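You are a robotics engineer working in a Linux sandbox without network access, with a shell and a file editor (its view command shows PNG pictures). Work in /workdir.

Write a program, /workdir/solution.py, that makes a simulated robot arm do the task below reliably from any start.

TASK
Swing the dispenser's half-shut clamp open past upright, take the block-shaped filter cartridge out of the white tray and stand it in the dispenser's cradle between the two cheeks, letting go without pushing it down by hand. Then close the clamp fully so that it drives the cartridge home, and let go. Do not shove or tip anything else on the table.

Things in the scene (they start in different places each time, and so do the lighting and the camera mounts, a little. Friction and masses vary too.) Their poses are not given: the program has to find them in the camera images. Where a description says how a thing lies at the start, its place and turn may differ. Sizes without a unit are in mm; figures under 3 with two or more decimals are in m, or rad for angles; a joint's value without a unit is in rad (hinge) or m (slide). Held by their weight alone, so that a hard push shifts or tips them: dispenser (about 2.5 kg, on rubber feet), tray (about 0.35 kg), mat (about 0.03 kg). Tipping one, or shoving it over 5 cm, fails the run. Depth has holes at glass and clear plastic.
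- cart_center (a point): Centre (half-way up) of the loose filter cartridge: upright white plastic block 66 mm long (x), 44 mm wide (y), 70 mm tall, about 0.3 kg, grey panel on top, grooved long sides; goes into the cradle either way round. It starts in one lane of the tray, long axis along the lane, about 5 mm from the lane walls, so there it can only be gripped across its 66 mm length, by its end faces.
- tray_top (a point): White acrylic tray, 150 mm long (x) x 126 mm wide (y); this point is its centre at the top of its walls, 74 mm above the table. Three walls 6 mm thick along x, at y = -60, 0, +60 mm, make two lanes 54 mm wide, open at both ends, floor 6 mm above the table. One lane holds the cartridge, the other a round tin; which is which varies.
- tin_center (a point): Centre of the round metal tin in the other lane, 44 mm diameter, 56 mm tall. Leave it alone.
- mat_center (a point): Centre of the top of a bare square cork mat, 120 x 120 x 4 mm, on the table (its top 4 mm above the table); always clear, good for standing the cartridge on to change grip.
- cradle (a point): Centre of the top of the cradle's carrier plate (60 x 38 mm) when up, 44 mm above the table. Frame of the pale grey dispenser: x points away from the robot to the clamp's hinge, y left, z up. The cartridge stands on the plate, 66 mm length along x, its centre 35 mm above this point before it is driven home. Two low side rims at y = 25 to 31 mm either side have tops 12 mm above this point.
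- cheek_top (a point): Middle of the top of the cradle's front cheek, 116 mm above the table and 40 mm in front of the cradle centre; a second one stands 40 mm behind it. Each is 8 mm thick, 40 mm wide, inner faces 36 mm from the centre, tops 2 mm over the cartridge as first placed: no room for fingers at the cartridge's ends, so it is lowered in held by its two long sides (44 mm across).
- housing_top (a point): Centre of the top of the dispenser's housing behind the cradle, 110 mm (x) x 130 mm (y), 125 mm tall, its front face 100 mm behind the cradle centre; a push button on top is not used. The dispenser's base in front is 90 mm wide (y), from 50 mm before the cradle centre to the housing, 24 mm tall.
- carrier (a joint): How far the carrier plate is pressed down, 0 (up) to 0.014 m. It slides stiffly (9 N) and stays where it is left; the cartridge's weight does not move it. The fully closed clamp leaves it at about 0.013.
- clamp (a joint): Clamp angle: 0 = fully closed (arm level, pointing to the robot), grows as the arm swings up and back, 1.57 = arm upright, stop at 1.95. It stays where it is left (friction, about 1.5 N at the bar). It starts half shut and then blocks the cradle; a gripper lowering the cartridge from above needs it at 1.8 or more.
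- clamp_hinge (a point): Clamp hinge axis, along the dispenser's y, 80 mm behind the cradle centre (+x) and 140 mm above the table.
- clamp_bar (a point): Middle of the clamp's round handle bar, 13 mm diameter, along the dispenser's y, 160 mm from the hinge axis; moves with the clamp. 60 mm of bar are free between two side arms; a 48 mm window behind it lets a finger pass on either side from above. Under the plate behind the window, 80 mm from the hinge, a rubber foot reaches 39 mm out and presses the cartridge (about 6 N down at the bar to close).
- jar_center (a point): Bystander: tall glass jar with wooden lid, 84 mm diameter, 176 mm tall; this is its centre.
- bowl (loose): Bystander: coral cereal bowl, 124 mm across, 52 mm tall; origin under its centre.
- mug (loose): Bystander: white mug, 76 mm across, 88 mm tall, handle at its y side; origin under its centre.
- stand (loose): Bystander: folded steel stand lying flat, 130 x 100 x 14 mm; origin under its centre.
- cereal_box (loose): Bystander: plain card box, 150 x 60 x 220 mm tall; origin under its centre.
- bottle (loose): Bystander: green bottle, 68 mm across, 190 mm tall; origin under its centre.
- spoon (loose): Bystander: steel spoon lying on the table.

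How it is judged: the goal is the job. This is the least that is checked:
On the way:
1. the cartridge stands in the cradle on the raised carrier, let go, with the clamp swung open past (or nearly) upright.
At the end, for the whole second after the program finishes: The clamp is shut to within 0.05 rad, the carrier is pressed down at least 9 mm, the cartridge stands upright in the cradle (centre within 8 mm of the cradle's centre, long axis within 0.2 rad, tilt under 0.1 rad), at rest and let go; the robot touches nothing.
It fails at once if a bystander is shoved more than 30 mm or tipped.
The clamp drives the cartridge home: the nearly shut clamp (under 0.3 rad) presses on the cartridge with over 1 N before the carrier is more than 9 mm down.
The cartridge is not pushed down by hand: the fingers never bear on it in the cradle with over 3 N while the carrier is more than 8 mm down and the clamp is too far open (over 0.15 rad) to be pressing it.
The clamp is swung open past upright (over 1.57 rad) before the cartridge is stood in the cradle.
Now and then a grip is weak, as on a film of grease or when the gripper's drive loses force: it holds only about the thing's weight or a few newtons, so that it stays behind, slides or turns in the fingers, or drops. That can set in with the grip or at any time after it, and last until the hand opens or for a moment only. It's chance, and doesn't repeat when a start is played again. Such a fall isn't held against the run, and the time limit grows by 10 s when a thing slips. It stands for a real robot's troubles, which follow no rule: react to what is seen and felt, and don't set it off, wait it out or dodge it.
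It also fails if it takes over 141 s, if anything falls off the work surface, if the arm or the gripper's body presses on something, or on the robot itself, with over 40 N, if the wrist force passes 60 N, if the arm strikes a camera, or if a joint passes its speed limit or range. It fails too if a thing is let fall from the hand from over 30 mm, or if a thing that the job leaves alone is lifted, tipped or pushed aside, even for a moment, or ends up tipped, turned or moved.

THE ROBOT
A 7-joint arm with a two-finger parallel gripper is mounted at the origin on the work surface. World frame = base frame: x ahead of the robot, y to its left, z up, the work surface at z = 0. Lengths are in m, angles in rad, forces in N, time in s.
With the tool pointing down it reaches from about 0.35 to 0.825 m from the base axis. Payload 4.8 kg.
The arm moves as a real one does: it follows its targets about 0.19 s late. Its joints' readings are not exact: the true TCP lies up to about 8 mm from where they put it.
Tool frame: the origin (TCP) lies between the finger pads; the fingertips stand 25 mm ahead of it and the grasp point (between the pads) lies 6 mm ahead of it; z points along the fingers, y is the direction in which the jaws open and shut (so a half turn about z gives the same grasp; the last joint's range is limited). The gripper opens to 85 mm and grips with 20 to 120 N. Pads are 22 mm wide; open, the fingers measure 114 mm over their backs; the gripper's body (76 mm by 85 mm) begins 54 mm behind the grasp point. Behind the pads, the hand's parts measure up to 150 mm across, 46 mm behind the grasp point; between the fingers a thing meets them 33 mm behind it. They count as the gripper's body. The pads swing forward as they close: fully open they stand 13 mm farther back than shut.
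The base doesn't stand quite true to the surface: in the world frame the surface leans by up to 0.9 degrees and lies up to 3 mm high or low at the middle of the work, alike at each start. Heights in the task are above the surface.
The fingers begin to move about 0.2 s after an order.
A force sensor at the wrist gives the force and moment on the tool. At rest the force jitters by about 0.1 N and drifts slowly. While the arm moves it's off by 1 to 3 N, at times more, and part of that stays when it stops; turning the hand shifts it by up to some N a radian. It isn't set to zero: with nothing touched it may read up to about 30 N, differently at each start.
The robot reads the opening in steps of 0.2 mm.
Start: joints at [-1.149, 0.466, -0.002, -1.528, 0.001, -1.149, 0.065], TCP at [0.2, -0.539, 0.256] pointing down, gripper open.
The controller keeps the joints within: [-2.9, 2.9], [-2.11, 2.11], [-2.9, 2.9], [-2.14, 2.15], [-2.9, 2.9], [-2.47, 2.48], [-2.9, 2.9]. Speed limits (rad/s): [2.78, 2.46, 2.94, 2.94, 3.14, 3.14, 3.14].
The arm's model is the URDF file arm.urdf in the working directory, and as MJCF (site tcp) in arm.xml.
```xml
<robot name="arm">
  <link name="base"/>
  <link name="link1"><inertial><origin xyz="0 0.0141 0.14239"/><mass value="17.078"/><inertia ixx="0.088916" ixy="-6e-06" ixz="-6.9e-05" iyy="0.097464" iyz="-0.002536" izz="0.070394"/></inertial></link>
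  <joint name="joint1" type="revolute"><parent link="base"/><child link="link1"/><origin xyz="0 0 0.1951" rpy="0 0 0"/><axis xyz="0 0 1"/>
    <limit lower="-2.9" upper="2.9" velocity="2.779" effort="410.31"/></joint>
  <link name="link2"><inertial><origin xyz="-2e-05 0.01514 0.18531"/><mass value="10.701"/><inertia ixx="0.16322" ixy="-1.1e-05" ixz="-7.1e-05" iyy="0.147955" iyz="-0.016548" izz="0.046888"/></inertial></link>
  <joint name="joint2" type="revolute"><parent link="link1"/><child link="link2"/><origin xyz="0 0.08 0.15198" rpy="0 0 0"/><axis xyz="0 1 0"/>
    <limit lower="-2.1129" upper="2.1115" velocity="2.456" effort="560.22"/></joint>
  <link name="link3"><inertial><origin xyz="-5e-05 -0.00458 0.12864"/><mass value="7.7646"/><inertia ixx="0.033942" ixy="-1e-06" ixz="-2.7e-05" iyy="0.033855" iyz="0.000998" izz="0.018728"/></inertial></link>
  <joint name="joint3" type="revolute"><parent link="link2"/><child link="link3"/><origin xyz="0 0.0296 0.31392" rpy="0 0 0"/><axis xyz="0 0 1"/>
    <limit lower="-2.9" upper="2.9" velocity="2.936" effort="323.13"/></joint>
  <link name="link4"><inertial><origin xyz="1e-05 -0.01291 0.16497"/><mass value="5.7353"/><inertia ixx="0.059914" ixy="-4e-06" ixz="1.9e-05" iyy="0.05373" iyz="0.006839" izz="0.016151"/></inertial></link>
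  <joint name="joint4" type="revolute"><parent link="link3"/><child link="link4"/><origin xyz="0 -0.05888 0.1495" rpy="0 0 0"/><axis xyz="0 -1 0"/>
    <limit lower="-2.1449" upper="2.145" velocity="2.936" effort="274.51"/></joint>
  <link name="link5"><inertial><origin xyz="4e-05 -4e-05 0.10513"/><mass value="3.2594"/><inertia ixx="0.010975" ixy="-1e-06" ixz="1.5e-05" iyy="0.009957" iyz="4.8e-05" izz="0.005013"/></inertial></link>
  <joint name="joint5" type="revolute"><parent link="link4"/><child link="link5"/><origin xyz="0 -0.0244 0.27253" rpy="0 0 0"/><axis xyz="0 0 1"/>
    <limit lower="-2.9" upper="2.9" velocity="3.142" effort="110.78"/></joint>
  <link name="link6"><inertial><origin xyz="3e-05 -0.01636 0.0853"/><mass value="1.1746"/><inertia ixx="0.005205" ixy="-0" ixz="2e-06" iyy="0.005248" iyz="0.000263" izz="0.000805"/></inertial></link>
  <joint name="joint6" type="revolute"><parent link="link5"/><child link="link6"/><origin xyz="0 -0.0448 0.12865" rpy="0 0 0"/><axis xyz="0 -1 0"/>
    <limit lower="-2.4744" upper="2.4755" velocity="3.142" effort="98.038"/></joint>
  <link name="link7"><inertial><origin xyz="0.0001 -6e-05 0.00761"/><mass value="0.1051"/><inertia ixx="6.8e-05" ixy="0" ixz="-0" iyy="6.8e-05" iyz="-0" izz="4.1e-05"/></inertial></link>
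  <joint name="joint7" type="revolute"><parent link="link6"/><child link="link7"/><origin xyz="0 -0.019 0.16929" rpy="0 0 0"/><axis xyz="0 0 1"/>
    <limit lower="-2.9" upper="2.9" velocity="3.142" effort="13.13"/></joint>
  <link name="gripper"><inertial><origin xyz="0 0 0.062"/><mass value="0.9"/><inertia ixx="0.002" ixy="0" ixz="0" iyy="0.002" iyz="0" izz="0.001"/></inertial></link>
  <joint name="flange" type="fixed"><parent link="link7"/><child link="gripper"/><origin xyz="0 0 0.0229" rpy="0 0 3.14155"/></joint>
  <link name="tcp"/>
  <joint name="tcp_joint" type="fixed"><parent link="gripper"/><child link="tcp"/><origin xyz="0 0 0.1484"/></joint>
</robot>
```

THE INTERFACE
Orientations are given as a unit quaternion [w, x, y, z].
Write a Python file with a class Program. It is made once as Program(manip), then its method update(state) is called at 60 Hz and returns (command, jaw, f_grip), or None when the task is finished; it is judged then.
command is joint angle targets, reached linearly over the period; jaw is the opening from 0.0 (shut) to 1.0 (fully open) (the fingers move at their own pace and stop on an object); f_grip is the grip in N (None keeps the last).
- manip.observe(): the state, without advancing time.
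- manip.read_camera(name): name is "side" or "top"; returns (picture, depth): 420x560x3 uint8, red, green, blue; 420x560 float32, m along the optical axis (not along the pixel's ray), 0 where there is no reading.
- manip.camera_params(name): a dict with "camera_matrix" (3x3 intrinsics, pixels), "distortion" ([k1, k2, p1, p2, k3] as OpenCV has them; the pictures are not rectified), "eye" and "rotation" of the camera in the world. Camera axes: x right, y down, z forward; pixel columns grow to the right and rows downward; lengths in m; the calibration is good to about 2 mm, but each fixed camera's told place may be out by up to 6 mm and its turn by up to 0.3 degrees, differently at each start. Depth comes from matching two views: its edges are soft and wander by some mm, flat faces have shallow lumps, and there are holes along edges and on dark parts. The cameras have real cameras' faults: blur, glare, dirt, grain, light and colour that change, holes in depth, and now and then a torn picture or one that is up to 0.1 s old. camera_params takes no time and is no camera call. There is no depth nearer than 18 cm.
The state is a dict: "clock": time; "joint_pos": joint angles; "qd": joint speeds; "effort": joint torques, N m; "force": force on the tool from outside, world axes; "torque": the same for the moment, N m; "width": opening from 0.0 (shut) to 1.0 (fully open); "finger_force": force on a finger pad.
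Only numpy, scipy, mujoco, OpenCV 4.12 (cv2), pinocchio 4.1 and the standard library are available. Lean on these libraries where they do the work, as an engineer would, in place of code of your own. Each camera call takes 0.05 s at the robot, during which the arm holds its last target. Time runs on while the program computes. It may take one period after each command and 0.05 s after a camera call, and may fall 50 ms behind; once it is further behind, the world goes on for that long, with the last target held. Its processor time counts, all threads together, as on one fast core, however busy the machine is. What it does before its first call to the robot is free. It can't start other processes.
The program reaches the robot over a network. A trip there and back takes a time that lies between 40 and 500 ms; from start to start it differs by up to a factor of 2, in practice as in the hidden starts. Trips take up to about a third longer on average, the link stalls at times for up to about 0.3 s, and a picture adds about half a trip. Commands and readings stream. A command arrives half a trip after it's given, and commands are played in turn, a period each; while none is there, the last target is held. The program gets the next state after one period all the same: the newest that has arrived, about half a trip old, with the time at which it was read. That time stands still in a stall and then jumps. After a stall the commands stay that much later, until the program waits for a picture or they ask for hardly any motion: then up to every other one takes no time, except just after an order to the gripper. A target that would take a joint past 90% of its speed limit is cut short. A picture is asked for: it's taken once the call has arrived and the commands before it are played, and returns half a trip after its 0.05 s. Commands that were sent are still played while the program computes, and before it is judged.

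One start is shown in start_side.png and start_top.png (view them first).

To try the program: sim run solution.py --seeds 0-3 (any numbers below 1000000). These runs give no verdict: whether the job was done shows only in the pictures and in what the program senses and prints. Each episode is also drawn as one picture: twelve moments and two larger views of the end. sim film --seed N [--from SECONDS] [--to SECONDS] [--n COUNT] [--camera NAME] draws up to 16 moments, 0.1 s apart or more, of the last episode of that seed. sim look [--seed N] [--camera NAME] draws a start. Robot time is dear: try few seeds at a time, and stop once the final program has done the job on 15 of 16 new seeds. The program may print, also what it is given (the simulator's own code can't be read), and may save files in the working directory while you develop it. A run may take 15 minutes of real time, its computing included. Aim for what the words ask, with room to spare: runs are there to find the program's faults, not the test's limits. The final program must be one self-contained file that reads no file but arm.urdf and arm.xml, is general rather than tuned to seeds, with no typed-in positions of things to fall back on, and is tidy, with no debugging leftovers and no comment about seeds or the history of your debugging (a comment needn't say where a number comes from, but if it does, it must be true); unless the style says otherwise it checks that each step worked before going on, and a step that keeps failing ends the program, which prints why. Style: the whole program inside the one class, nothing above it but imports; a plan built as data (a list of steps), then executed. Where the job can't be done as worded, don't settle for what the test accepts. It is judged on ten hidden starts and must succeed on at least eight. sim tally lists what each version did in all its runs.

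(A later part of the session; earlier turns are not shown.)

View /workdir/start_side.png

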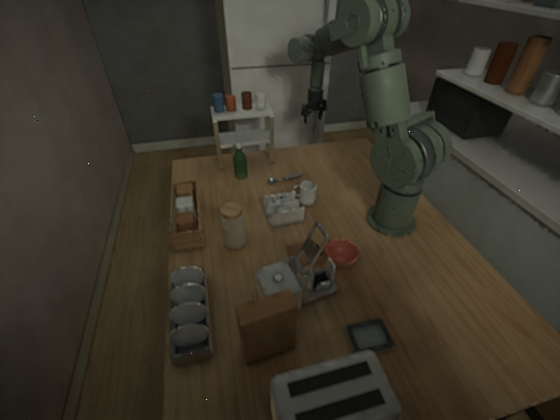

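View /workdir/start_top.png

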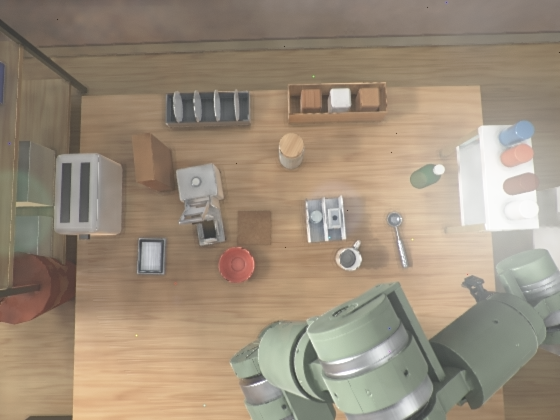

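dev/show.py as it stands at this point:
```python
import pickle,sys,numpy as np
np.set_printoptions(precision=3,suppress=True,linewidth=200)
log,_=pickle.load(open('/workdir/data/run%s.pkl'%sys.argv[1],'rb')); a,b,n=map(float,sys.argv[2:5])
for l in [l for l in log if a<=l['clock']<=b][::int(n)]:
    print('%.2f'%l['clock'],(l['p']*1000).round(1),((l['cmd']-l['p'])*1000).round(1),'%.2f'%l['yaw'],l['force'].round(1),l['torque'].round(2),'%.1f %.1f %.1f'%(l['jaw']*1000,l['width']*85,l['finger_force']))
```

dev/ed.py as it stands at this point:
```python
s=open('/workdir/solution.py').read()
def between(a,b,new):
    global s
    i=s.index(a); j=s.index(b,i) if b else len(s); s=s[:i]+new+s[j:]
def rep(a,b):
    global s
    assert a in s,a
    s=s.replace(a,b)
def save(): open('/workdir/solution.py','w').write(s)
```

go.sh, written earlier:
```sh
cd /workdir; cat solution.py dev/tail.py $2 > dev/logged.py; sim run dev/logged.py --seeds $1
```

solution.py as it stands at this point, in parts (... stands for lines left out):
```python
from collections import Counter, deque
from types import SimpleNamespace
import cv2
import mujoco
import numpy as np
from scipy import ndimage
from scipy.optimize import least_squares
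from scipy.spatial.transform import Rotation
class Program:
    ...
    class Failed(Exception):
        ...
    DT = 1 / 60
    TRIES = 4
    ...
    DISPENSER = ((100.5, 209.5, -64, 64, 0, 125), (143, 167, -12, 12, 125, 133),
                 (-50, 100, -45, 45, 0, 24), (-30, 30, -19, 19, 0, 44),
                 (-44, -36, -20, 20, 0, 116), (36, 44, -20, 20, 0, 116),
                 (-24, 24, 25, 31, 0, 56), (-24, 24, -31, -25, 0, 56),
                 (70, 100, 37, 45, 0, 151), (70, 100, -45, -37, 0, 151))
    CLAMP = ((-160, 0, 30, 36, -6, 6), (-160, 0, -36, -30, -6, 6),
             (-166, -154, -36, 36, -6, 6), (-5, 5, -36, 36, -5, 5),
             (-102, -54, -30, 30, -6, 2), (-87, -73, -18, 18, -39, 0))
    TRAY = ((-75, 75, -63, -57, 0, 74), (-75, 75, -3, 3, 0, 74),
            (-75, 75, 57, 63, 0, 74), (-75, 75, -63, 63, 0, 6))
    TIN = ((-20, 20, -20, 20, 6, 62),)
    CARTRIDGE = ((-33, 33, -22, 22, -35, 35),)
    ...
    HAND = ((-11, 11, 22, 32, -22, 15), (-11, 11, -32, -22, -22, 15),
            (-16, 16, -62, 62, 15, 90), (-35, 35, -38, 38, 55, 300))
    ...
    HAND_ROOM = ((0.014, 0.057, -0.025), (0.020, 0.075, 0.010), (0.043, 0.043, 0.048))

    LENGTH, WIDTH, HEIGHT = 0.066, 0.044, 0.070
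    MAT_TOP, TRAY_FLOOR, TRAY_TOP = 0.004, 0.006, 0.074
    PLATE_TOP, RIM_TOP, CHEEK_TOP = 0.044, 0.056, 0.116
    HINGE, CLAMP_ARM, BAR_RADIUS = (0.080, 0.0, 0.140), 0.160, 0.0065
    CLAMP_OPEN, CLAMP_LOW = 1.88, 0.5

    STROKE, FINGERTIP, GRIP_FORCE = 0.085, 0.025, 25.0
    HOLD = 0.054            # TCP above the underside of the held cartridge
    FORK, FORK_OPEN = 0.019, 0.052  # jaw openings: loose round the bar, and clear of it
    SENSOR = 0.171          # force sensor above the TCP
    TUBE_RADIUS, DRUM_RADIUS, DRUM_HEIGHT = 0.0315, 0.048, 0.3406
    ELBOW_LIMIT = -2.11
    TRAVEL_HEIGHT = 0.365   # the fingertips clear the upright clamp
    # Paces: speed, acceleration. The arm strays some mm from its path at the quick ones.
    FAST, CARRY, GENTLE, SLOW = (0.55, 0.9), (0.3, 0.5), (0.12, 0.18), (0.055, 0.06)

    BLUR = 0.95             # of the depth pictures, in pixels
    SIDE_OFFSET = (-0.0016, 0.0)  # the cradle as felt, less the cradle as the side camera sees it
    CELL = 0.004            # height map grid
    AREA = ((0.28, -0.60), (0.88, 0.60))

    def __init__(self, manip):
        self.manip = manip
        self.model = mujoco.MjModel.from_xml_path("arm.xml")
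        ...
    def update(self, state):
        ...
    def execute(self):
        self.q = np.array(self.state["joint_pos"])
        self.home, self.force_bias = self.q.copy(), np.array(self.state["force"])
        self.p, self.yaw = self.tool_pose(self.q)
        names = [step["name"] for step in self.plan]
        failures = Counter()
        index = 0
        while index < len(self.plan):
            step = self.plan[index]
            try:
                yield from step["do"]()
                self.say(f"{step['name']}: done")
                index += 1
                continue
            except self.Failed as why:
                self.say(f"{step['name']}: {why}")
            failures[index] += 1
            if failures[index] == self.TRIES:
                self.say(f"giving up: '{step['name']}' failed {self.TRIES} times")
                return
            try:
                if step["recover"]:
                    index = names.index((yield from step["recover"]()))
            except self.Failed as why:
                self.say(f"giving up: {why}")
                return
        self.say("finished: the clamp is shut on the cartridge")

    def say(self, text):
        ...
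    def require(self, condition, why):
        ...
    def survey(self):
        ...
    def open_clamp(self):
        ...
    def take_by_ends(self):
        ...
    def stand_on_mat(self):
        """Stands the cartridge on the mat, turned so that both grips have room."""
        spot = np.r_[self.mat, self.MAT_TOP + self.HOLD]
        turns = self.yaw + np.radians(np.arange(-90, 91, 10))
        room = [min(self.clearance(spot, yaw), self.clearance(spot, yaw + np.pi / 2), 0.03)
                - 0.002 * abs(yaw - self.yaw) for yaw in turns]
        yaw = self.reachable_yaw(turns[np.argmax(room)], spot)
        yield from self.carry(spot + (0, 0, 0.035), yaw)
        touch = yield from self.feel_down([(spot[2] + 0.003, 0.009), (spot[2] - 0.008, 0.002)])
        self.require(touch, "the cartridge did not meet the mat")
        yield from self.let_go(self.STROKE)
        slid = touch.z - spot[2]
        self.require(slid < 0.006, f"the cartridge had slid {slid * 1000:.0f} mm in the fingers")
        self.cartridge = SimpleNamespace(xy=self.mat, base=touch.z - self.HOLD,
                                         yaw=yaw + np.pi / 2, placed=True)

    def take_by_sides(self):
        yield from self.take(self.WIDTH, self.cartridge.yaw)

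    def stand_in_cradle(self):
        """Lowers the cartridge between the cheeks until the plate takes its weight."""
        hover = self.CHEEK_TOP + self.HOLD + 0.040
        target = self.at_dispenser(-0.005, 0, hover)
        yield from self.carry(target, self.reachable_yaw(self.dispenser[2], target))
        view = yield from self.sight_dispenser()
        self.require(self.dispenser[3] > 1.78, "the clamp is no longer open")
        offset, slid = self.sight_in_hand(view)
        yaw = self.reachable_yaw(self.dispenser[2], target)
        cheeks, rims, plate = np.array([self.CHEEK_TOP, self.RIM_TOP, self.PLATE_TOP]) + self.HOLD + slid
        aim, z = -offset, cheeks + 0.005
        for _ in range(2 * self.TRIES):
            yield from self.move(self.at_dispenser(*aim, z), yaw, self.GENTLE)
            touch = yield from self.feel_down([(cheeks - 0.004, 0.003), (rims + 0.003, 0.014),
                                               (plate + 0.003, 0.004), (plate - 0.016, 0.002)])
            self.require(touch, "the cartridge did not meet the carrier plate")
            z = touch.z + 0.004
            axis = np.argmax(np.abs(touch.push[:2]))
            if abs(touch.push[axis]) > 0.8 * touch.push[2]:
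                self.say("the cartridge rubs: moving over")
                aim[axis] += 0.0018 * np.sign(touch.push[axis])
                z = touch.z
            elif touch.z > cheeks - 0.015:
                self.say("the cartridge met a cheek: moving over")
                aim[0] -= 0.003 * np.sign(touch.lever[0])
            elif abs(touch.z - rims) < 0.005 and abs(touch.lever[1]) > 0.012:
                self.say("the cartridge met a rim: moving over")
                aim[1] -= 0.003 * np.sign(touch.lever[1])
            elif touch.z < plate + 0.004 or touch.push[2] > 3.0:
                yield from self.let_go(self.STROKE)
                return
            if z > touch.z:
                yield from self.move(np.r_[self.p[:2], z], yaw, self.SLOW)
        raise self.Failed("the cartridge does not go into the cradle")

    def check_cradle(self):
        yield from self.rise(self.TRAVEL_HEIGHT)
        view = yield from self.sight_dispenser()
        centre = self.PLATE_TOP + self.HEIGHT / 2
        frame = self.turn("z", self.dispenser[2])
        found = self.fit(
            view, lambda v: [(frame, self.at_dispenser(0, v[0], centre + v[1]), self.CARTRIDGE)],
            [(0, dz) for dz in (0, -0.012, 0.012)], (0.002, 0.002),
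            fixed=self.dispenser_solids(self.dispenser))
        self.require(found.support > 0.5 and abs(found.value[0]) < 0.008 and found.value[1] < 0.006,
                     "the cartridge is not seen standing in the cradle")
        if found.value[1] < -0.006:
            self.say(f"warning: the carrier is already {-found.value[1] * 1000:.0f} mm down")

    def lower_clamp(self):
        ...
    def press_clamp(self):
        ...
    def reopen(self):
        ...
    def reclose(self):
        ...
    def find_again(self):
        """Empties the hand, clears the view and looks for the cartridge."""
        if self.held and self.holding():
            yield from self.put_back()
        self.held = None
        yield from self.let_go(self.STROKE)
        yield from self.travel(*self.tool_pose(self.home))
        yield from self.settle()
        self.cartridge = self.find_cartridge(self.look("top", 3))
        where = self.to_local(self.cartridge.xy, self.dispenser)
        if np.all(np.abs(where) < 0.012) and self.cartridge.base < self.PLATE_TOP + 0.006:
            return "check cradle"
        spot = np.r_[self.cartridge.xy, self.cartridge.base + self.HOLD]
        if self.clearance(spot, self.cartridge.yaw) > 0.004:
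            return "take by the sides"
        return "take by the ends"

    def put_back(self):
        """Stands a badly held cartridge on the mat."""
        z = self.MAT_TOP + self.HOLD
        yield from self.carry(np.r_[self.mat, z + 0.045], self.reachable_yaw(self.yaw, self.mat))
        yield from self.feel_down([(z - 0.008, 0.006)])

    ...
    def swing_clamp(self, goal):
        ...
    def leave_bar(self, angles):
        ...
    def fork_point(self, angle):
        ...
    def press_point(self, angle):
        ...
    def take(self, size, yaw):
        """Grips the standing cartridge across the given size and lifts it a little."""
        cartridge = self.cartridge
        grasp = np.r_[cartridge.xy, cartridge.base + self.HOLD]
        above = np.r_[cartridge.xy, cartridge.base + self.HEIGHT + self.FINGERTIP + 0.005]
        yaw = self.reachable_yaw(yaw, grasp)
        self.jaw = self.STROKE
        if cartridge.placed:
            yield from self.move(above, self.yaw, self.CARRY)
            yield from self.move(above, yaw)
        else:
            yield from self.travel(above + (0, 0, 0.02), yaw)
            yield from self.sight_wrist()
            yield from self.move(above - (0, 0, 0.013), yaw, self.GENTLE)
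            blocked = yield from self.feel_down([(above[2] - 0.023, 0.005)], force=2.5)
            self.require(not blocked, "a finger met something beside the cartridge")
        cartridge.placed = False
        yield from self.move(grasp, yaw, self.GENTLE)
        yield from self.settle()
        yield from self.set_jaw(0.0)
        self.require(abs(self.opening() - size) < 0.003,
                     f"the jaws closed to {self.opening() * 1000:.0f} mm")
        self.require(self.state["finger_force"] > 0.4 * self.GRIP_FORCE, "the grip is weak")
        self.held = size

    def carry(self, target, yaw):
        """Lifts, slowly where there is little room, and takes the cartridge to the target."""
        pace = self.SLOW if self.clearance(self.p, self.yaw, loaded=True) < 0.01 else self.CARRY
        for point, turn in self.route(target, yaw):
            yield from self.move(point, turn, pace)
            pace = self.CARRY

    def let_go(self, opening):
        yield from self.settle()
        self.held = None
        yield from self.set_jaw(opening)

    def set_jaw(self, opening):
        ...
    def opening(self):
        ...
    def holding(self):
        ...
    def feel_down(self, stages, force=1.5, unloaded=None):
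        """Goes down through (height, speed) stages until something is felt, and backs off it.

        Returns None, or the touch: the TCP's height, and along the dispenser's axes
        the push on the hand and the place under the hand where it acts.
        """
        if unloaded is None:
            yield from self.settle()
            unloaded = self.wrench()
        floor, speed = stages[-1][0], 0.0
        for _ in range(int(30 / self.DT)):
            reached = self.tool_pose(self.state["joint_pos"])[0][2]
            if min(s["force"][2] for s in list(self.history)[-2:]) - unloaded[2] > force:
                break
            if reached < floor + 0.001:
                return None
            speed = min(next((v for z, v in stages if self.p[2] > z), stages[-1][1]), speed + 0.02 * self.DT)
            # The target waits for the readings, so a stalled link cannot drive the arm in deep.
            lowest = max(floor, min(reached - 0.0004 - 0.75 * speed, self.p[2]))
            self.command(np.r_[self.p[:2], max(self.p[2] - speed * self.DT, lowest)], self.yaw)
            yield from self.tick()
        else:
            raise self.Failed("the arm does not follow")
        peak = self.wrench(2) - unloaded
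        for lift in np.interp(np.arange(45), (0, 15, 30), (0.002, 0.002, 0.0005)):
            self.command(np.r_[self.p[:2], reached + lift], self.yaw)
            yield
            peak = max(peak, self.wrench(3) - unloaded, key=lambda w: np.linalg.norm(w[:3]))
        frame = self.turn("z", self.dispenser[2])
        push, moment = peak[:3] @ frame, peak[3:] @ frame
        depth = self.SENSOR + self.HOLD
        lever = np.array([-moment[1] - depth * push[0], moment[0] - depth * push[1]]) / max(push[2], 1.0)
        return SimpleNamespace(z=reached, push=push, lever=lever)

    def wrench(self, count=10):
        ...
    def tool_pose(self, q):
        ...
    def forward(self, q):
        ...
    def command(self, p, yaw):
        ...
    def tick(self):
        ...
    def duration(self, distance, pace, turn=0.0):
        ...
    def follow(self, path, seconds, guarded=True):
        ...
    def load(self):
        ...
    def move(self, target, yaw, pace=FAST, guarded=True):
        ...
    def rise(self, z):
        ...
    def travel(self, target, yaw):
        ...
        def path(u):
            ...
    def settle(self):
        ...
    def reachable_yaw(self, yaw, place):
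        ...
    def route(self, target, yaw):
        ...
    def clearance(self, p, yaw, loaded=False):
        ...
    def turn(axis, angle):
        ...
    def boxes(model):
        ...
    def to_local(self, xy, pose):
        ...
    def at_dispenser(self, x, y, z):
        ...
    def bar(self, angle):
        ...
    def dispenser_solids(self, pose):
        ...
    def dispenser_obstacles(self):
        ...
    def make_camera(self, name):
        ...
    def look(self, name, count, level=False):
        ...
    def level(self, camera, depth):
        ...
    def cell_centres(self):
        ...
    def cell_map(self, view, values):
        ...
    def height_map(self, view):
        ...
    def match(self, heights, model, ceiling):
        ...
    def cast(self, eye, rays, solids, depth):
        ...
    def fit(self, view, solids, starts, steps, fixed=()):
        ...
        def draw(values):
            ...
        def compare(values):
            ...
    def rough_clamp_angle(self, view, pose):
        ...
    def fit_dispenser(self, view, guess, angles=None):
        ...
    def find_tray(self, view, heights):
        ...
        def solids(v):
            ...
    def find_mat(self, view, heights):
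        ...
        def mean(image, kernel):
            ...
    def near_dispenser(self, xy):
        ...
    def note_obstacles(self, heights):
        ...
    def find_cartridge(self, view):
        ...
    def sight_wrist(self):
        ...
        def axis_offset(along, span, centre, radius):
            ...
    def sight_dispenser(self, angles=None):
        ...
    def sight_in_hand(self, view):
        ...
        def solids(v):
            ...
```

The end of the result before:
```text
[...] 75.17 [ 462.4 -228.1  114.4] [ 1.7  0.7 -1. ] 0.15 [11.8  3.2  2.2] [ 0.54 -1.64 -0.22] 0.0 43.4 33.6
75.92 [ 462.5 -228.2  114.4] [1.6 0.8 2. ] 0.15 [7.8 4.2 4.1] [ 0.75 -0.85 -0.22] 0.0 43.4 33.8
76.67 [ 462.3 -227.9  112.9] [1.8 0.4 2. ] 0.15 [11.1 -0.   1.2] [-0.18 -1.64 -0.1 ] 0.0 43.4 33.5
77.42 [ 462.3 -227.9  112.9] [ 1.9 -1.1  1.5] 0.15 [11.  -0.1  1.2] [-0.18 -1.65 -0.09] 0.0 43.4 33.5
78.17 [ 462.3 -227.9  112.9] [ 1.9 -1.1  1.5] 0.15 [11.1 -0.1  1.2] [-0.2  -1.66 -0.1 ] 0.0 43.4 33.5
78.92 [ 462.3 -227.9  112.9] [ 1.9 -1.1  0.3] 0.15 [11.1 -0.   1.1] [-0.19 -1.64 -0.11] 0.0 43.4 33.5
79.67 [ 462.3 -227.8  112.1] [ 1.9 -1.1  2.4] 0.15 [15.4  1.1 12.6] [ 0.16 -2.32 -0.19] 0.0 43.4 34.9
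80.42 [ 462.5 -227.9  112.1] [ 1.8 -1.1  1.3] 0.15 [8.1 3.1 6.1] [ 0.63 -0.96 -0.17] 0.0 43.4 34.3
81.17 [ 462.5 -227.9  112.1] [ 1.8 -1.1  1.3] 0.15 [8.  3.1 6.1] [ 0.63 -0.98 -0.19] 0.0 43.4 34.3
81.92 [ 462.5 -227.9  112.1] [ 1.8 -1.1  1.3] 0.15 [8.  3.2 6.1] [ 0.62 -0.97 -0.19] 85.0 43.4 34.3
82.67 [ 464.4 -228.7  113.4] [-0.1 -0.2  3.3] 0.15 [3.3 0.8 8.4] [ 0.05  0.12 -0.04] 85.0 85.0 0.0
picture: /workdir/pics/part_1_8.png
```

```bash
cd /workdir; python dev/show.py 375022 32.8 33.25 1 | cut -c1-120;python dev/show.py 375022 48.7 50.6 4 | cut -c1-120; python - <<'E'
import pickle,glob,numpy as np
for f in sorted(glob.glob('data/run*.pkl')):
    log,_=pickle.load(open(f,'rb')); t=np.array([l['clock'] for l in log]); ff=np.array([l['finger_force'] for l in log]); w=np.array([l['width']*85 for l in log]); z=np.array([l['p'][2] for l in log]); j=np.array([l['jaw'] for l in log])
    a=(j==0)&(abs(w-65.5)<1)&(z>.066); b=(j==0)&(abs(w-43.5)<1)&(z>.175)
    print(f,[(ff[m].min().round(1),ff[m].max().round(1)) for m in(a,b)])
E
```

```text
32.80 [532.9 -34.  145.7] [  5.1 -16.   -3.6] -2.04 [-0.6  0.9  5.9] [-0.   -0.14  0.05] 0.0 65.6 28.4
32.82 [533.5 -35.8 145.6] [  4.5 -14.2  -4. ] -2.04 [-1.2  1.   5.5] [ 0.02 -0.12  0.04] 0.0 65.6 28.4
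32.83 [534.  -37.5 145.5] [  4.  -12.5  -4.5] -2.04 [-1.   1.3  5.5] [ 0.   -0.13  0.04] 0.0 65.6 28.4
32.85 [534.5 -39.  145.4] [  3.5 -11.   -5.1] -2.04 [-1.   1.8  5. ] [-0.   -0.13  0.06] 0.0 65.6 28.4
32.87 [535.  -40.4 145.2] [ 3.  -9.6 -5.8] -2.04 [-0.9  1.8  5.3] [ 0.02 -0.15  0.04] 0.0 65.6 28.4
32.88 [535.5 -41.7 145.1] [ 2.5 -8.3 -6.7] -2.04 [-0.7  1.2  5.9] [ 0.03 -0.17  0.05] 0.0 65.6 28.4
32.90 [535.9 -42.8 144.9] [ 2.1 -7.2 -7.7] -2.04 [-0.9  1.6  5.8] [ 0.02 -0.14  0.03] 0.0 65.6 28.4
32.92 [536.2 -43.8 144.7] [ 1.8 -6.2 -8.8] -2.04 [-0.9  2.1  5.8] [ 0.01 -0.16  0.06] 0.0 65.6 28.4
32.93 [536.5 -44.7 144.5] [  1.5  -5.3 -10. ] -2.04 [-1.2  1.8  5.5] [ 0.03 -0.15  0.04] 0.0 65.6 28.4
32.95 [536.8 -45.5 144.3] [  1.2  -4.5 -11.3] -2.04 [-1.   1.6  5.6] [ 0.04 -0.16  0.05] 0.0 65.6 28.4
32.97 [537.  -46.2 144.1] [  1.   -3.8 -12.7] -2.04 [-1.   1.8  5.6] [ 0.03 -0.15  0.05] 0.0 65.6 28.4
32.98 [537.1 -46.8 143.9] [  0.9  -3.2 -14.3] -2.04 [-1.9  2.1  6. ] [-0.02 -0.17  0.42] 0.0 65.3 38.2
33.00 [537.3 -47.3 143.8] [  0.7  -2.7 -15.9] -2.04 [-0.4  2.2  5.1] [ 0.   -0.25  0.04] 0.0 65.3 36.2
33.02 [537.4 -47.7 143.6] [  0.6  -2.3 -17.6] -2.04 [-0.9  2.1  5.3] [ 0.04 -0.17  0.05] 0.0 65.3 35.3
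33.03 [537.4 -48.  143.4] [  0.6  -2.  -19.4] -2.04 [-1.   2.3  5.7] [ 0.04 -0.14  0.04] 0.0 65.3 34.6
33.05 [537.5 -48.3 143.3] [  0.5  -1.7 -21.2] -2.04 [-0.9  2.3  5.7] [ 0.06 -0.13  0.06] 0.0 65.3 33.9
33.07 [537.5 -48.5 143.1] [  0.5  -1.5 -23.1] -2.04 [-1.4  2.5  5.6] [ 0.04 -0.13  0.05] 0.0 65.3 33.2
33.08 [537.5 -48.7 143. ] [  0.5  -1.3 -25. ] -2.04 [-1.2  2.5  5.7] [ 0.05 -0.13  0.07] 0.0 65.3 32.5
33.10 [537.6 -48.8 142.9] [  0.4  -1.2 -27. ] -2.04 [-1.2  2.6  5.6] [ 0.04 -0.13  0.03] 0.0 65.3 31.7
33.12 [537.6 -48.9 142.9] [  0.4  -1.1 -28.9] -2.04 [-1.2  2.9  5.5] [ 0.1  -0.14  0.05] 0.0 65.3 31.6
33.13 [537.6 -48.9 142.8] [  0.4  -1.1 -30.9] -2.04 [-1.3  2.7  5.7] [ 0.07 -0.14  0.05] 0.0 65.3 31.6
33.15 [537.6 -49.  142.8] [  0.4  -1.  -32.8] -2.04 [-1.   2.5  5.8] [ 0.08 -0.14  0.06] 0.0 65.3 31.6
33.17 [537.6 -49.  142.8] [  0.4  -1.  -34.6] -2.04 [-1.1  2.5  5.6] [ 0.07 -0.15  0.03] 0.0 65.3 31.6
33.18 [537.6 -49.  142.7] [  0.4  -1.  -36.4] -2.04 [-1.1  2.6  5.7] [ 0.06 -0.15  0.05] 0.0 65.3 31.6
33.20 [537.6 -49.  142.7] [  0.4  -1.  -38.1] -2.04 [-1.1  2.6  5.9] [ 0.08 -0.15  0.04] 0.0 65.3 31.6
33.22 [537.5 -49.  142.6] [  0.5  -1.  -39.6] -2.04 [-1.1  2.4  5.9] [ 0.06 -0.14  0.05] 0.0 65.3 31.6
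33.23 [537.5 -49.  142.5] [  0.5  -1.  -41. ] -2.04 [-1.2  2.5  5.9] [ 0.05 -0.16  0.07] 0.0 65.3 31.6
33.25 [537.4 -49.  142.3] [  0.6  -1.  -42.2] -2.04 [-1.   2.3  5.8] [ 0.07 -0.15  0.05] 0.0 65.3 31.6
48.70 [ 462.4 -225.6  208. ] [ 3.  -4.2  2. ] 0.14 [3.5 0.1 5.7] [ 0.02  0.13 -0.05] 0.0 43.6 25.9
48.77 [ 462.8 -227.5  208.3] [ 2.6 -2.2  1.7] 0.14 [3.1 0.7 5.6] [ 0.05  0.14 -0.05] 0.0 43.6 25.9
48.83 [ 463.7 -228.4  209.1] [ 1.7 -1.3  0.9] 0.14 [3.  0.3 5.6] [ 0.05  0.13 -0.04] 0.0 43.6 25.9
48.90 [ 464.6 -228.8  209.9] [ 0.8 -0.9  0.1] 0.14 [2.8 0.9 5.6] [ 0.06  0.13 -0.04] 0.0 43.6 25.9
48.97 [ 465.1 -229.   210.4] [ 0.3 -0.7 -0.4] 0.14 [2.9 0.6 5.7] [ 0.05  0.12 -0.03] 0.0 43.6 25.9
49.03 [ 465.3 -229.1  210.7] [ 0.1 -0.6 -0.7] 0.14 [3.3 0.9 5.7] [ 0.05  0.12 -0.05] 0.0 43.6 25.9
49.10 [ 465.5 -229.2  210.8] [-0.1 -0.5 -0.8] 0.14 [3.  1.  5.5] [ 0.07  0.13 -0.05] 0.0 43.6 25.9
50.08 [ 466.5 -230.   211.7] [0.1 0.1 0.2] 0.14 [3.1 1.3 5.5] [ 0.07  0.13 -0.05] 0.0 43.4 34.1
50.15 [ 466.5 -230.   211.7] [ 0.1  0.1 -0. ] 0.14 [3.1 1.2 5.5] [ 0.06  0.11 -0.05] 0.0 43.4 34.1
50.22 [ 466.5 -230.   211.7] [ 0.1  0.2 -0.9] 0.14 [3.1 1.1 5.6] [ 0.07  0.13 -0.04] 0.0 43.4 34.1
50.28 [ 466.5 -230.   211.7] [ 0.1  0.3 -2.5] 0.14 [3.1 1.3 5.6] [ 0.07  0.13 -0.04] 0.0 43.4 34.1
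50.35 [ 466.2 -229.9  211.7] [ 0.3  0.2 -4.9] 0.14 [2.9 1.2 5.7] [ 0.07  0.15 -0.03] 0.0 43.4 34.1
50.42 [ 466.1 -229.8  211.7] [ 0.3  0.4 -7.9] 0.14 [3.  1.  5.6] [ 0.08  0.13 -0.04] 0.0 43.4 34.1
50.48 [ 466.1 -229.9  211.7] [  0.2   0.5 -11.4] 0.15 [3.  1.  5.6] [ 0.07  0.14 -0.04] 0.0 43.4 34.1
50.55 [ 466.1 -229.9  211.7] [  0.2   0.7 -14.9] 0.15 [2.9 1.1 5.5] [ 0.07  0.12 -0.06] 0.0 43.4 34.1
data/run339750.pkl [(np.float64(28.5), np.float64(28.5)), (np.float64(26.2), np.float64(26.2))]
data/run344201.pkl [(np.float64(28.7), np.float64(28.7)), (np.float64(25.9), np.float64(26.0))]
data/run352976.pkl [(np.float64(28.3), np.float64(28.4)), (np.float64(30.4), np.float64(30.5))]
data/run353524.pkl [(np.float64(29.0), np.float64(29.0)), (np.float64(26.8), np.float64(26.9))]
data/run354593.pkl [(np.float64(28.6), np.float64(28.6)), (np.float64(25.9), np.float64(25.9))]
data/run367631.pkl [(np.float64(28.5), np.float64(28.6)), (np.float64(26.3), np.float64(30.7))]
data/run375022.pkl [(np.float64(28.4), np.float64(38.2)), (np.float64(25.9), np.float64(34.1))]
data/run380165.pkl [(np.float64(27.9), np.float64(28.0)), (np.float64(0.0), np.float64(25.4))]
```

```bash
cd /workdir/dev; python - <<'E'
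from ed import *
between("        failures = Counter()","    def say",'''        failures, index, recovering = Counter(), 0, False
        while index < len(self.plan):
            step = self.plan[index]
            try:
                if recovering:
                    index = names.index((yield from step["recover"]()))
                    recovering = False
                else:
                    yield from step["do"]()
                    self.say(f"{step['name']}: done")
                    index += 1
            except self.Failed as why:
                self.say(f"{step['name']}: {why}")
                failures[index] += 1
                if failures[index] == self.TRIES:
                    self.say(f"giving up: '{step['name']}' failed {self.TRIES} times")
                    return
                recovering = step["recover"] is not None
        self.say("finished: the clamp is shut on the cartridge")

''')
between("        yield from self.carry(spot + (0, 0, 0.035), yaw)","    def take_by_sides",'''        slid = yield from self.set_down(yaw)
        self.require(slid < 0.008, f"the cartridge had slid {slid * 1000:.0f} mm in the fingers")
        self.cartridge = SimpleNamespace(xy=self.mat, base=self.MAT_TOP, yaw=yaw + np.pi / 2, placed=True)

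''')
between("    def put_back","    # -----","")
rep("yield from self.put_back()","yield from self.set_down(self.reachable_yaw(self.yaw, self.mat))")
rep("    def let_go(",'''    def set_down(self, yaw):
        """Lowers the cartridge on to the mat and lets go; returns how far it had slid.
        The way down is slow from the height at which a slid cartridge could land."""
        z = self.MAT_TOP + self.HOLD
        yield from self.carry(np.r_[self.mat, z + 0.034], yaw)
        touch = yield from self.feel_down([(z + 0.002, 0.004), (z - 0.008, 0.002)])
        self.require(touch, "the cartridge did not meet the mat")
        yield from self.let_go(self.STROKE)
        return touch.z - z

    def let_go(''')
rep("""        view = yield from self.sight_dispenser()
        self.require(self.dispenser[3] > 1.78""","""        self.pinch = self.state["finger_force"]
        view = yield from self.sight_dispenser()
        self.require(self.dispenser[3] > 1.78""")
rep("        self.held = size\n","        self.held, self.pinch = size, self.state[\"finger_force\"]\n")
rep("""            # The target waits""","""            if self.held and abs(self.state["finger_force"] - self.pinch) > 1.5:
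                speed = min(speed, 0.0045)  # the load has shifted in the fingers, so it may land early
            # The target waits""")
rep("aim, z = -offset, cheeks + 0.005","aim, z, rim_met = -offset, cheeks + 0.005, False")
rep("elif abs(touch.z - rims) < 0.005 and abs(touch.lever[1]) > 0.012:","elif abs(touch.z - rims) < 0.005 and abs(touch.lever[1]) > 0.012 and not rim_met:")
rep("np.sign(touch.lever[1])\n","np.sign(touch.lever[1])\n                rim_met = True\n")
rep("0.085, 0.025, 25.0","0.085, 0.025, 20.0")
rep("(-0.0016, 0.0) ","(-0.0016, 0.0007) ")
rep("""        if np.all(np.abs(where) < 0.012) and self.cartridge.base < self.PLATE_TOP + 0.006:
            return "check cradle"
""","""        if np.all(np.abs(where) < 0.008) and self.cartridge.base < self.PLATE_TOP + 0.005:
            self.check_carrier(self.PLATE_TOP - self.cartridge.base)
            return "lower clamp"
""")
rep("""        if found.value[1] < -0.006:
            self.say(f"warning: the carrier is already {-found.value[1] * 1000:.0f} mm down")
""","""        self.check_carrier(-found.value[1])

    def check_carrier(self, sunk):
        if sunk > 0.006:
            self.say(f"warning: the carrier is already {sunk * 1000:.0f} mm down and cannot be raised")
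""")
save()
E
cat >> tail.py <<'E'
    def follow(s,path,seconds,*a,**k):
        n=len(s.log); yield from Base.follow(s,path,seconds,*a,**k)
    def swing_clamp(s,goal):
        n=len(s.log); yield from Base.swing_clamp(s,goal)
        L=[l for l in s.log[n:] if l['width']*85<45]; L=s.log[-500:]; f=np.array([l['force'] for l in L]); m=np.array([l['width']*85<45 for l in L])
        print('          swing peak %.1f N, outside fork %.1f'%(np.linalg.norm(f-f[-1],axis=1)[m].max(),max(l['finger_force'] for l in L if l['width']*85>45)))
E
bash go.sh 10-15
```

```text
seed 10: ran (108.41 s, 1.38 s of it while the program computed)
  peaks (forces smoothed over 0.04 s; joint_speed as a share of its limit): {'wrist_N': 18.34, 'joint_speed': 0.57}
  printed:
              fit [ 0.4531 -0.2772 -0.1848  0.7158] 0.9
              fit [ 0.4543 -0.2687 -0.176   0.7153] 0.92
              fit [ 0.5501  0.2029  0.0378 -0.0018 -0.0294  0.0149] 0.93
       0.0 s  survey: done
              shift [ 2.6367 11.1746 -4.158 ]
              shift [ 2.0574 11.5315 -6.3485]
              fit [ 0.4545 -0.2684 -0.1778  1.8879] 0.94
              swing peak 16.9 N, outside fork 0.0
      17.2 s  open clamp: done
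              shift [-0.4456 11.986  -2.0485]
      28.4 s  take by the ends: done
              touch 46.3 z=58.8 [-24.   6.] [-2.7  2.4 10.1] peak 10.6
      47.0 s  stand on mat: done
      52.0 s  take by the sides: done
              shift [ 4.7784  9.2285 -5.5222]
              fit [ 0.454  -0.2687 -0.1733  1.8899] 0.95
              fit [ 0.0006 -0.0005  0.0032  0.0572] 0.86
              touch 67.6 z=112.3 [-6. 17.] [  0.7 -10.9   6.4] peak 12.6
      67.6 s  the cartridge rubs: moving over
              touch 73.9 z=100.6 [1. 7.] [-3.5  3.9  8.2] peak 10.1
      76.3 s  stand in cradle: done
              shift [ 3.32    9.4808 -5.9448]
              fit [ 0.4536 -0.2705 -0.161   1.8852] 0.93
              fit [ 0.0049 -0.0006] 0.97
      79.3 s  check cradle: done
              shift [ 4.1676 12.1064 -6.5758]
              shift [ 6.1791  9.9624 -6.6656]
              fit [ 0.4534 -0.2695 -0.1656  0.4967] 0.94
              swing peak 3.7 N, outside fork 0.0
      92.4 s  lower clamp: done
              touch 103.4 z=169.0 [17.  6.] [-6.4 -3.1 17. ] peak 12.0
              shift [ 1.8637  8.9659 -6.5219]
              fit [ 0.4537 -0.2698 -0.1637 -0.0105] 0.92
     106.6 s  clamp angle: felt -0.015 rad, seen -0.010 rad
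     106.6 s  press clamp: done
     106.6 s  finished: the clamp is shut on the cartridge
    id 380019
seed 11: ran (122.28 s, 1.18 s of it while the program computed)
  peaks (forces smoothed over 0.04 s; joint_speed as a share of its limit): {'wrist_N': 27.84, 'joint_speed': 0.58}
  printed:
              fit [ 0.416  -0.3296 -0.2362  1.4983] 0.93
              fit [ 0.4278 -0.3307 -0.2266  1.4437] 0.91
              fit [ 0.4342  0.1304 -0.1407 -0.0008 -0.0293  0.0041] 0.9
       0.0 s  survey: done
              shift [10.4168  1.4311 -4.0792]
              shift [12.6227  1.9428 -5.1696]
              fit [ 0.4283 -0.3305 -0.2296  1.8935] 0.94
              swing peak 3.4 N, outside fork 0.0
      18.9 s  open clamp: done
              shift [ 6.7652  1.1727 -3.0691]
      31.6 s  take by the ends: done
              touch 49.5 z=57.3 [-20.   2.] [-4.6 -0.2 24. ] peak 24.2
      50.4 s  stand on mat: done
      55.8 s  take by the sides: done
              shift [12.1594 -1.0141 -3.3204]
              fit [ 0.4278 -0.331  -0.2263  1.9187] 0.96
              fit [ 0.0014 -0.001   0.0029 -0.0765] 0.89
              touch 67.1 z=170.1 [-34.  -3.] [ 1.1  3.3 15.9] peak 16.1
      67.1 s  the cartridge met a cheek: moving over
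              touch 83.2 z=98.6 [30. -4.] [-4.6  1.5  9.2] peak 9.1
      85.8 s  stand in cradle: done
              shift [10.3807  0.7496 -3.7866]
              fit [ 0.4282 -0.3307 -0.2292  1.8879] 0.94
              fit [ 0.0034 -0.0017] 0.96
      89.8 s  check cradle: done
              shift [12.5098  1.4223 -5.5691]
              shift [ 9.8284 -0.9625 -4.521 ]
              fit [ 0.4282 -0.3305 -0.2306  0.4788] 0.92
              swing peak 2.8 N, outside fork 0.0
     104.8 s  lower clamp: done
              touch 116.5 z=169.0 [ 7. -2.] [-5.9  1.  27.4] peak 26.9
              shift [10.0987 -0.1258 -3.9859]
              fit [ 0.4283 -0.3296 -0.2377 -0.0053] 0.94
     120.5 s  clamp angle: felt -0.016 rad, seen 0.022 rad
     120.5 s  press clamp: done
     120.5 s  finished: the clamp is shut on the cartridge
    id 350178
seed 12: ran (111.09 s, 1.23 s of it while the program computed)
  peaks (forces smoothed over 0.04 s; joint_speed as a share of its limit): {'wrist_N': 24.48, 'joint_speed': 0.58}
  printed:
              fit [ 0.4724  0.3162 -0.169   1.1039] 0.93
              fit [ 0.4727  0.3141 -0.1483  1.1064] 0.92
              fit [ 0.595  -0.2009 -0.2717  0.0087  0.0303  0.0015] 0.9
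       0.0 s  survey: done
              shift [-1.0691  4.3769 -0.0246]
              shift [-1.8218  5.5227 -0.1962]
              fit [ 0.4725  0.3141 -0.1489  1.8845] 0.93
              swing peak 3.8 N, outside fork 0.0
      19.9 s  open clamp: done
              shift [ 7.1934  5.3459 -0.4572]
      31.9 s  take by the ends: done
              touch 48.7 z=58.1 [-12.  -8.] [-4.6  1.7 22.3] peak 22.7
      49.5 s  stand on mat: done
      54.7 s  take by the sides: done
              shift [ 0.0179  4.1523 -0.7693]
              fit [ 0.4725  0.3139 -0.1461  1.8824] 0.94
              fit [ 0.0009  0.0019 -0.0005  0.0324] 0.8
              touch 75.8 z=97.7 [ 10. -11.] [-0.8  0.   9.2] peak 9.2
      77.2 s  stand in cradle: done
              shift [-1.2843  4.0425 -0.4983]
              fit [ 0.4724  0.3137 -0.1436  1.8812] 0.9
              fit [ 0.0015 -0.0016] 0.97
      80.8 s  check cradle: done
              shift [-1.8498  5.4959  0.0624]
              shift [-1.4822  4.3344 -1.2513]
              fit [ 0.4723  0.3142 -0.1467  0.5167] 0.91
              swing peak 4.3 N, outside fork 0.0
      94.8 s  lower clamp: done
              touch 105.5 z=170.5 [13.  8.] [-9.3 -3.8 22.6] peak 18.8
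              shift [-1.4039  3.4448 -1.2574]
              fit [ 0.4726  0.3142 -0.1443 -0.    ] 0.9
     109.4 s  clamp angle: felt -0.006 rad, seen -0.001 rad
     109.4 s  press clamp: done
     109.4 s  finished: the clamp is shut on the cartridge
    id 362631
seed 13: ran (105.71 s, 1.31 s of it while the program computed)
  peaks (forces smoothed over 0.04 s; joint_speed as a share of its limit): {'wrist_N': 20.91, 'joint_speed': 0.58}
  printed:
              fit [ 0.4842  0.3597 -0.1228  1.4499] 0.95
              fit [ 0.4785  0.359  -0.1175  1.4368] 0.93
              fit [ 0.507  -0.3232 -0.6167  0.0147  0.0302  0.0001] 0.93
       0.0 s  survey: done
              shift [-6.0766  2.6506 -0.7591]
              shift [-5.4354  2.6861 -0.8155]
              fit [ 0.4784  0.3589 -0.1187  1.8851] 0.93
              swing peak 3.2 N, outside fork 0.0
      17.3 s  open clamp: done
              shift [1.4331 3.1517 0.2257]
      29.1 s  take by the ends: done
              touch 46.8 z=57.9 [ 11. -18.] [-4.6  3.7 17.3] peak 17.4
      47.5 s  stand on mat: done
      52.4 s  take by the sides: done
              shift [-5.0969  2.0893 -0.5588]
              fit [ 0.4782  0.3588 -0.1166  1.8884] 0.95
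              fit [-0.0005  0.0035  0.0002  0.0389] 0.82
              touch 72.9 z=97.6 [ -4. -17.] [-1.   5.4  8.1] peak 9.2
      74.5 s  stand in cradle: done
              shift [-6.0086  2.1205 -1.1323]
              fit [ 0.4784  0.3587 -0.1184  1.8854] 0.9
              fit [-0.0004 -0.0012] 0.91
      77.7 s  check cradle: done
              shift [-5.5887  2.5625 -1.0792]
              shift [-5.5812  2.8213 -1.8106]
              fit [ 0.4782  0.3586 -0.1163  0.5027] 0.91
              swing peak 4.2 N, outside fork 0.0
      90.5 s  lower clamp: done
              touch 100.6 z=170.9 [2. 3.] [-1.3 -2.  21.1] peak 17.1
              shift [-5.6184  2.6412 -1.2152]
              fit [ 0.478   0.3586 -0.1154 -0.0101] 0.91
     104.0 s  clamp angle: felt -0.004 rad, seen -0.004 rad
     104.0 s  press clamp: done
     104.0 s  finished: the clamp is shut on the cartridge
    id 377463
seed 14: stopped at 112.47 s: the program stopped with an error, or used up its computing time (112.47 s, 0.92 s of it while the program computed)
  peaks (forces smoothed over 0.04 s; joint_speed as a share of its limit): {'wrist_N': 24.0, 'joint_speed': 0.57}
  printed:
    Traceback (most recent call last):
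      File "/workdir/dev/logged.py", line 888, in update
        if r is None: pickle.dump((s.log,s.views),open('/workdir/data/run%d.pkl'%s.id,'wb')); print('id',s.id)
                      ~~~~~~~~~~~^^^^^^^^^^^^^^^^^^^^^^^^^^^^^^^^^^^^^^^^^^^^^^^^^^^^^^^^^^^
    OSError: [Errno 27] File too large
              fit [0.4536 0.2637 0.1806 1.5086] 0.95
              fit [0.4611 0.2575 0.1826 1.493 ] 0.94
              fit [ 0.4847 -0.2396  0.1719  0.0036  0.0296  0.0005] 0.97
       0.0 s  survey: done
              shift [ 0.0547  0.8931 -1.0515]
              shift [-0.183   1.1661  0.0001]
              fit [0.4612 0.2575 0.182  1.8814] 0.96
              swing peak 2.7 N, outside fork 0.0
      17.2 s  open clamp: done
              shift [6.5279 0.5067 0.1775]
      28.2 s  take by the ends: done
              touch 39.8 z=80.1 [-22.  -2.] [-5.2  2.5 27. ] peak 27.6
      40.5 s  stand on mat: the cartridge had slid 22 mm in the fingers
              fit [0.6075 0.1125 0.0399 3.2949] 0.93
              shift [ 3.972   2.0543 -0.3471]
      61.2 s  take by the sides: done
              shift [ 1.7775  0.524  -1.2954]
              fit [0.4613 0.2569 0.1845 1.8785] 0.95
              fit [ 0.0014  0.0012 -0.      0.0262] 0.9
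              touch 80.8 z=98.6 [ 1. -5.] [-2.9 -1.1  8.9] peak 9.2
      81.7 s  stand in cradle: done
              shift [ 0.1637  0.6894 -0.7387]
              fit [0.4614 0.2573 0.1837 1.8793] 0.92
              fit [ 0.0006 -0.0004] 0.97
      84.9 s  check cradle: done
              shift [-0.2115  1.3143  0.2061]
              shift [ 0.1675  0.1003 -1.9598]
              fit [0.4609 0.257  0.1839 0.5577] 0.91
              swing peak 3.7 N, outside fork 0.0
      98.7 s  lower clamp: done
              touch 109.0 z=171.2 [ 8. -4.] [-7.3  0.8 22.4] peak 18.5
              shift [ 0.1507  0.2398 -1.415 ]
              fit [0.4609 0.2571 0.1837 0.0067] 0.92
     112.3 s  clamp angle: felt -0.002 rad, seen 0.015 rad
     112.3 s  press clamp: done
     112.3 s  finished: the clamp is shut on the cartridge
seed 15: ran (105.7 s, 0.94 s of it while the program computed)
  peaks (forces smoothed over 0.04 s; joint_speed as a share of its limit): {'wrist_N': 25.93, 'joint_speed': 0.58}
  printed:
              fit [ 0.4447 -0.264  -0.2209  1.4922] 0.96
              fit [ 0.4416 -0.2646 -0.218   1.4718] 0.95
              fit [ 0.6043  0.3312 -0.0176  0.0009 -0.0293  0.0135] 0.9
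       0.0 s  survey: done
              shift [-1.5649  6.1596 -4.2299]
              shift [-0.8739  6.1889 -2.7496]
              fit [ 0.4419 -0.2636 -0.2321  1.9092] 0.96
              swing peak 2.9 N, outside fork 0.0
      16.5 s  open clamp: done
              shift [-4.0656  6.9278 -1.9234]
      28.5 s  take by the ends: done
              touch 45.2 z=58.8 [-19.  -7.] [-2.9 -3.4 24.9] peak 25.4
      46.0 s  stand on mat: done
      51.2 s  take by the sides: done
              shift [-1.6131  6.0289 -1.6356]
              fit [ 0.4416 -0.2652 -0.216   1.8987] 0.96
              fit [0.0022 0.0005 0.0033 0.0706] 0.78
              touch 71.1 z=99.1 [8. 8.] [-3.7 -1.8  8.7] peak 9.0
      72.1 s  stand in cradle: done
              shift [-1.6327  6.3962 -3.5168]
              fit [ 0.4423 -0.2648 -0.2243  1.9026] 0.94
              fit [ 0.0002 -0.0016] 0.96
      75.6 s  check cradle: done
              shift [ 0.1522  6.7648 -3.4708]
              shift [-0.6059  4.4146 -5.0503]
              fit [ 0.4421 -0.2657 -0.2153  0.478 ] 0.92
              swing peak 3.5 N, outside fork 0.0
      89.3 s  lower clamp: done
              touch 100.5 z=169.4 [ 7. -2.] [-7.   0.9 24.6] peak 23.8
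              shift [-2.7807  6.914  -3.176 ]
              fit [ 0.4424 -0.2648 -0.2184 -0.0048] 0.93
     104.0 s  clamp angle: felt -0.013 rad, seen 0.005 rad
     104.0 s  press clamp: done
     104.0 s  finished: the clamp is shut on the cartridge
    id 350583
seed 10 drawn, picture: /workdir/pics/film_26_10.png
seed 11 drawn, picture: /workdir/pics/film_26_11.png
seed 12 drawn, picture: /workdir/pics/film_26_12.png
seed 13 drawn, picture: /workdir/pics/film_26_13.png
seed 14 drawn, picture: /workdir/pics/film_26_14.png
seed 15 drawn, picture: /workdir/pics/film_26_15.png
6 run
```

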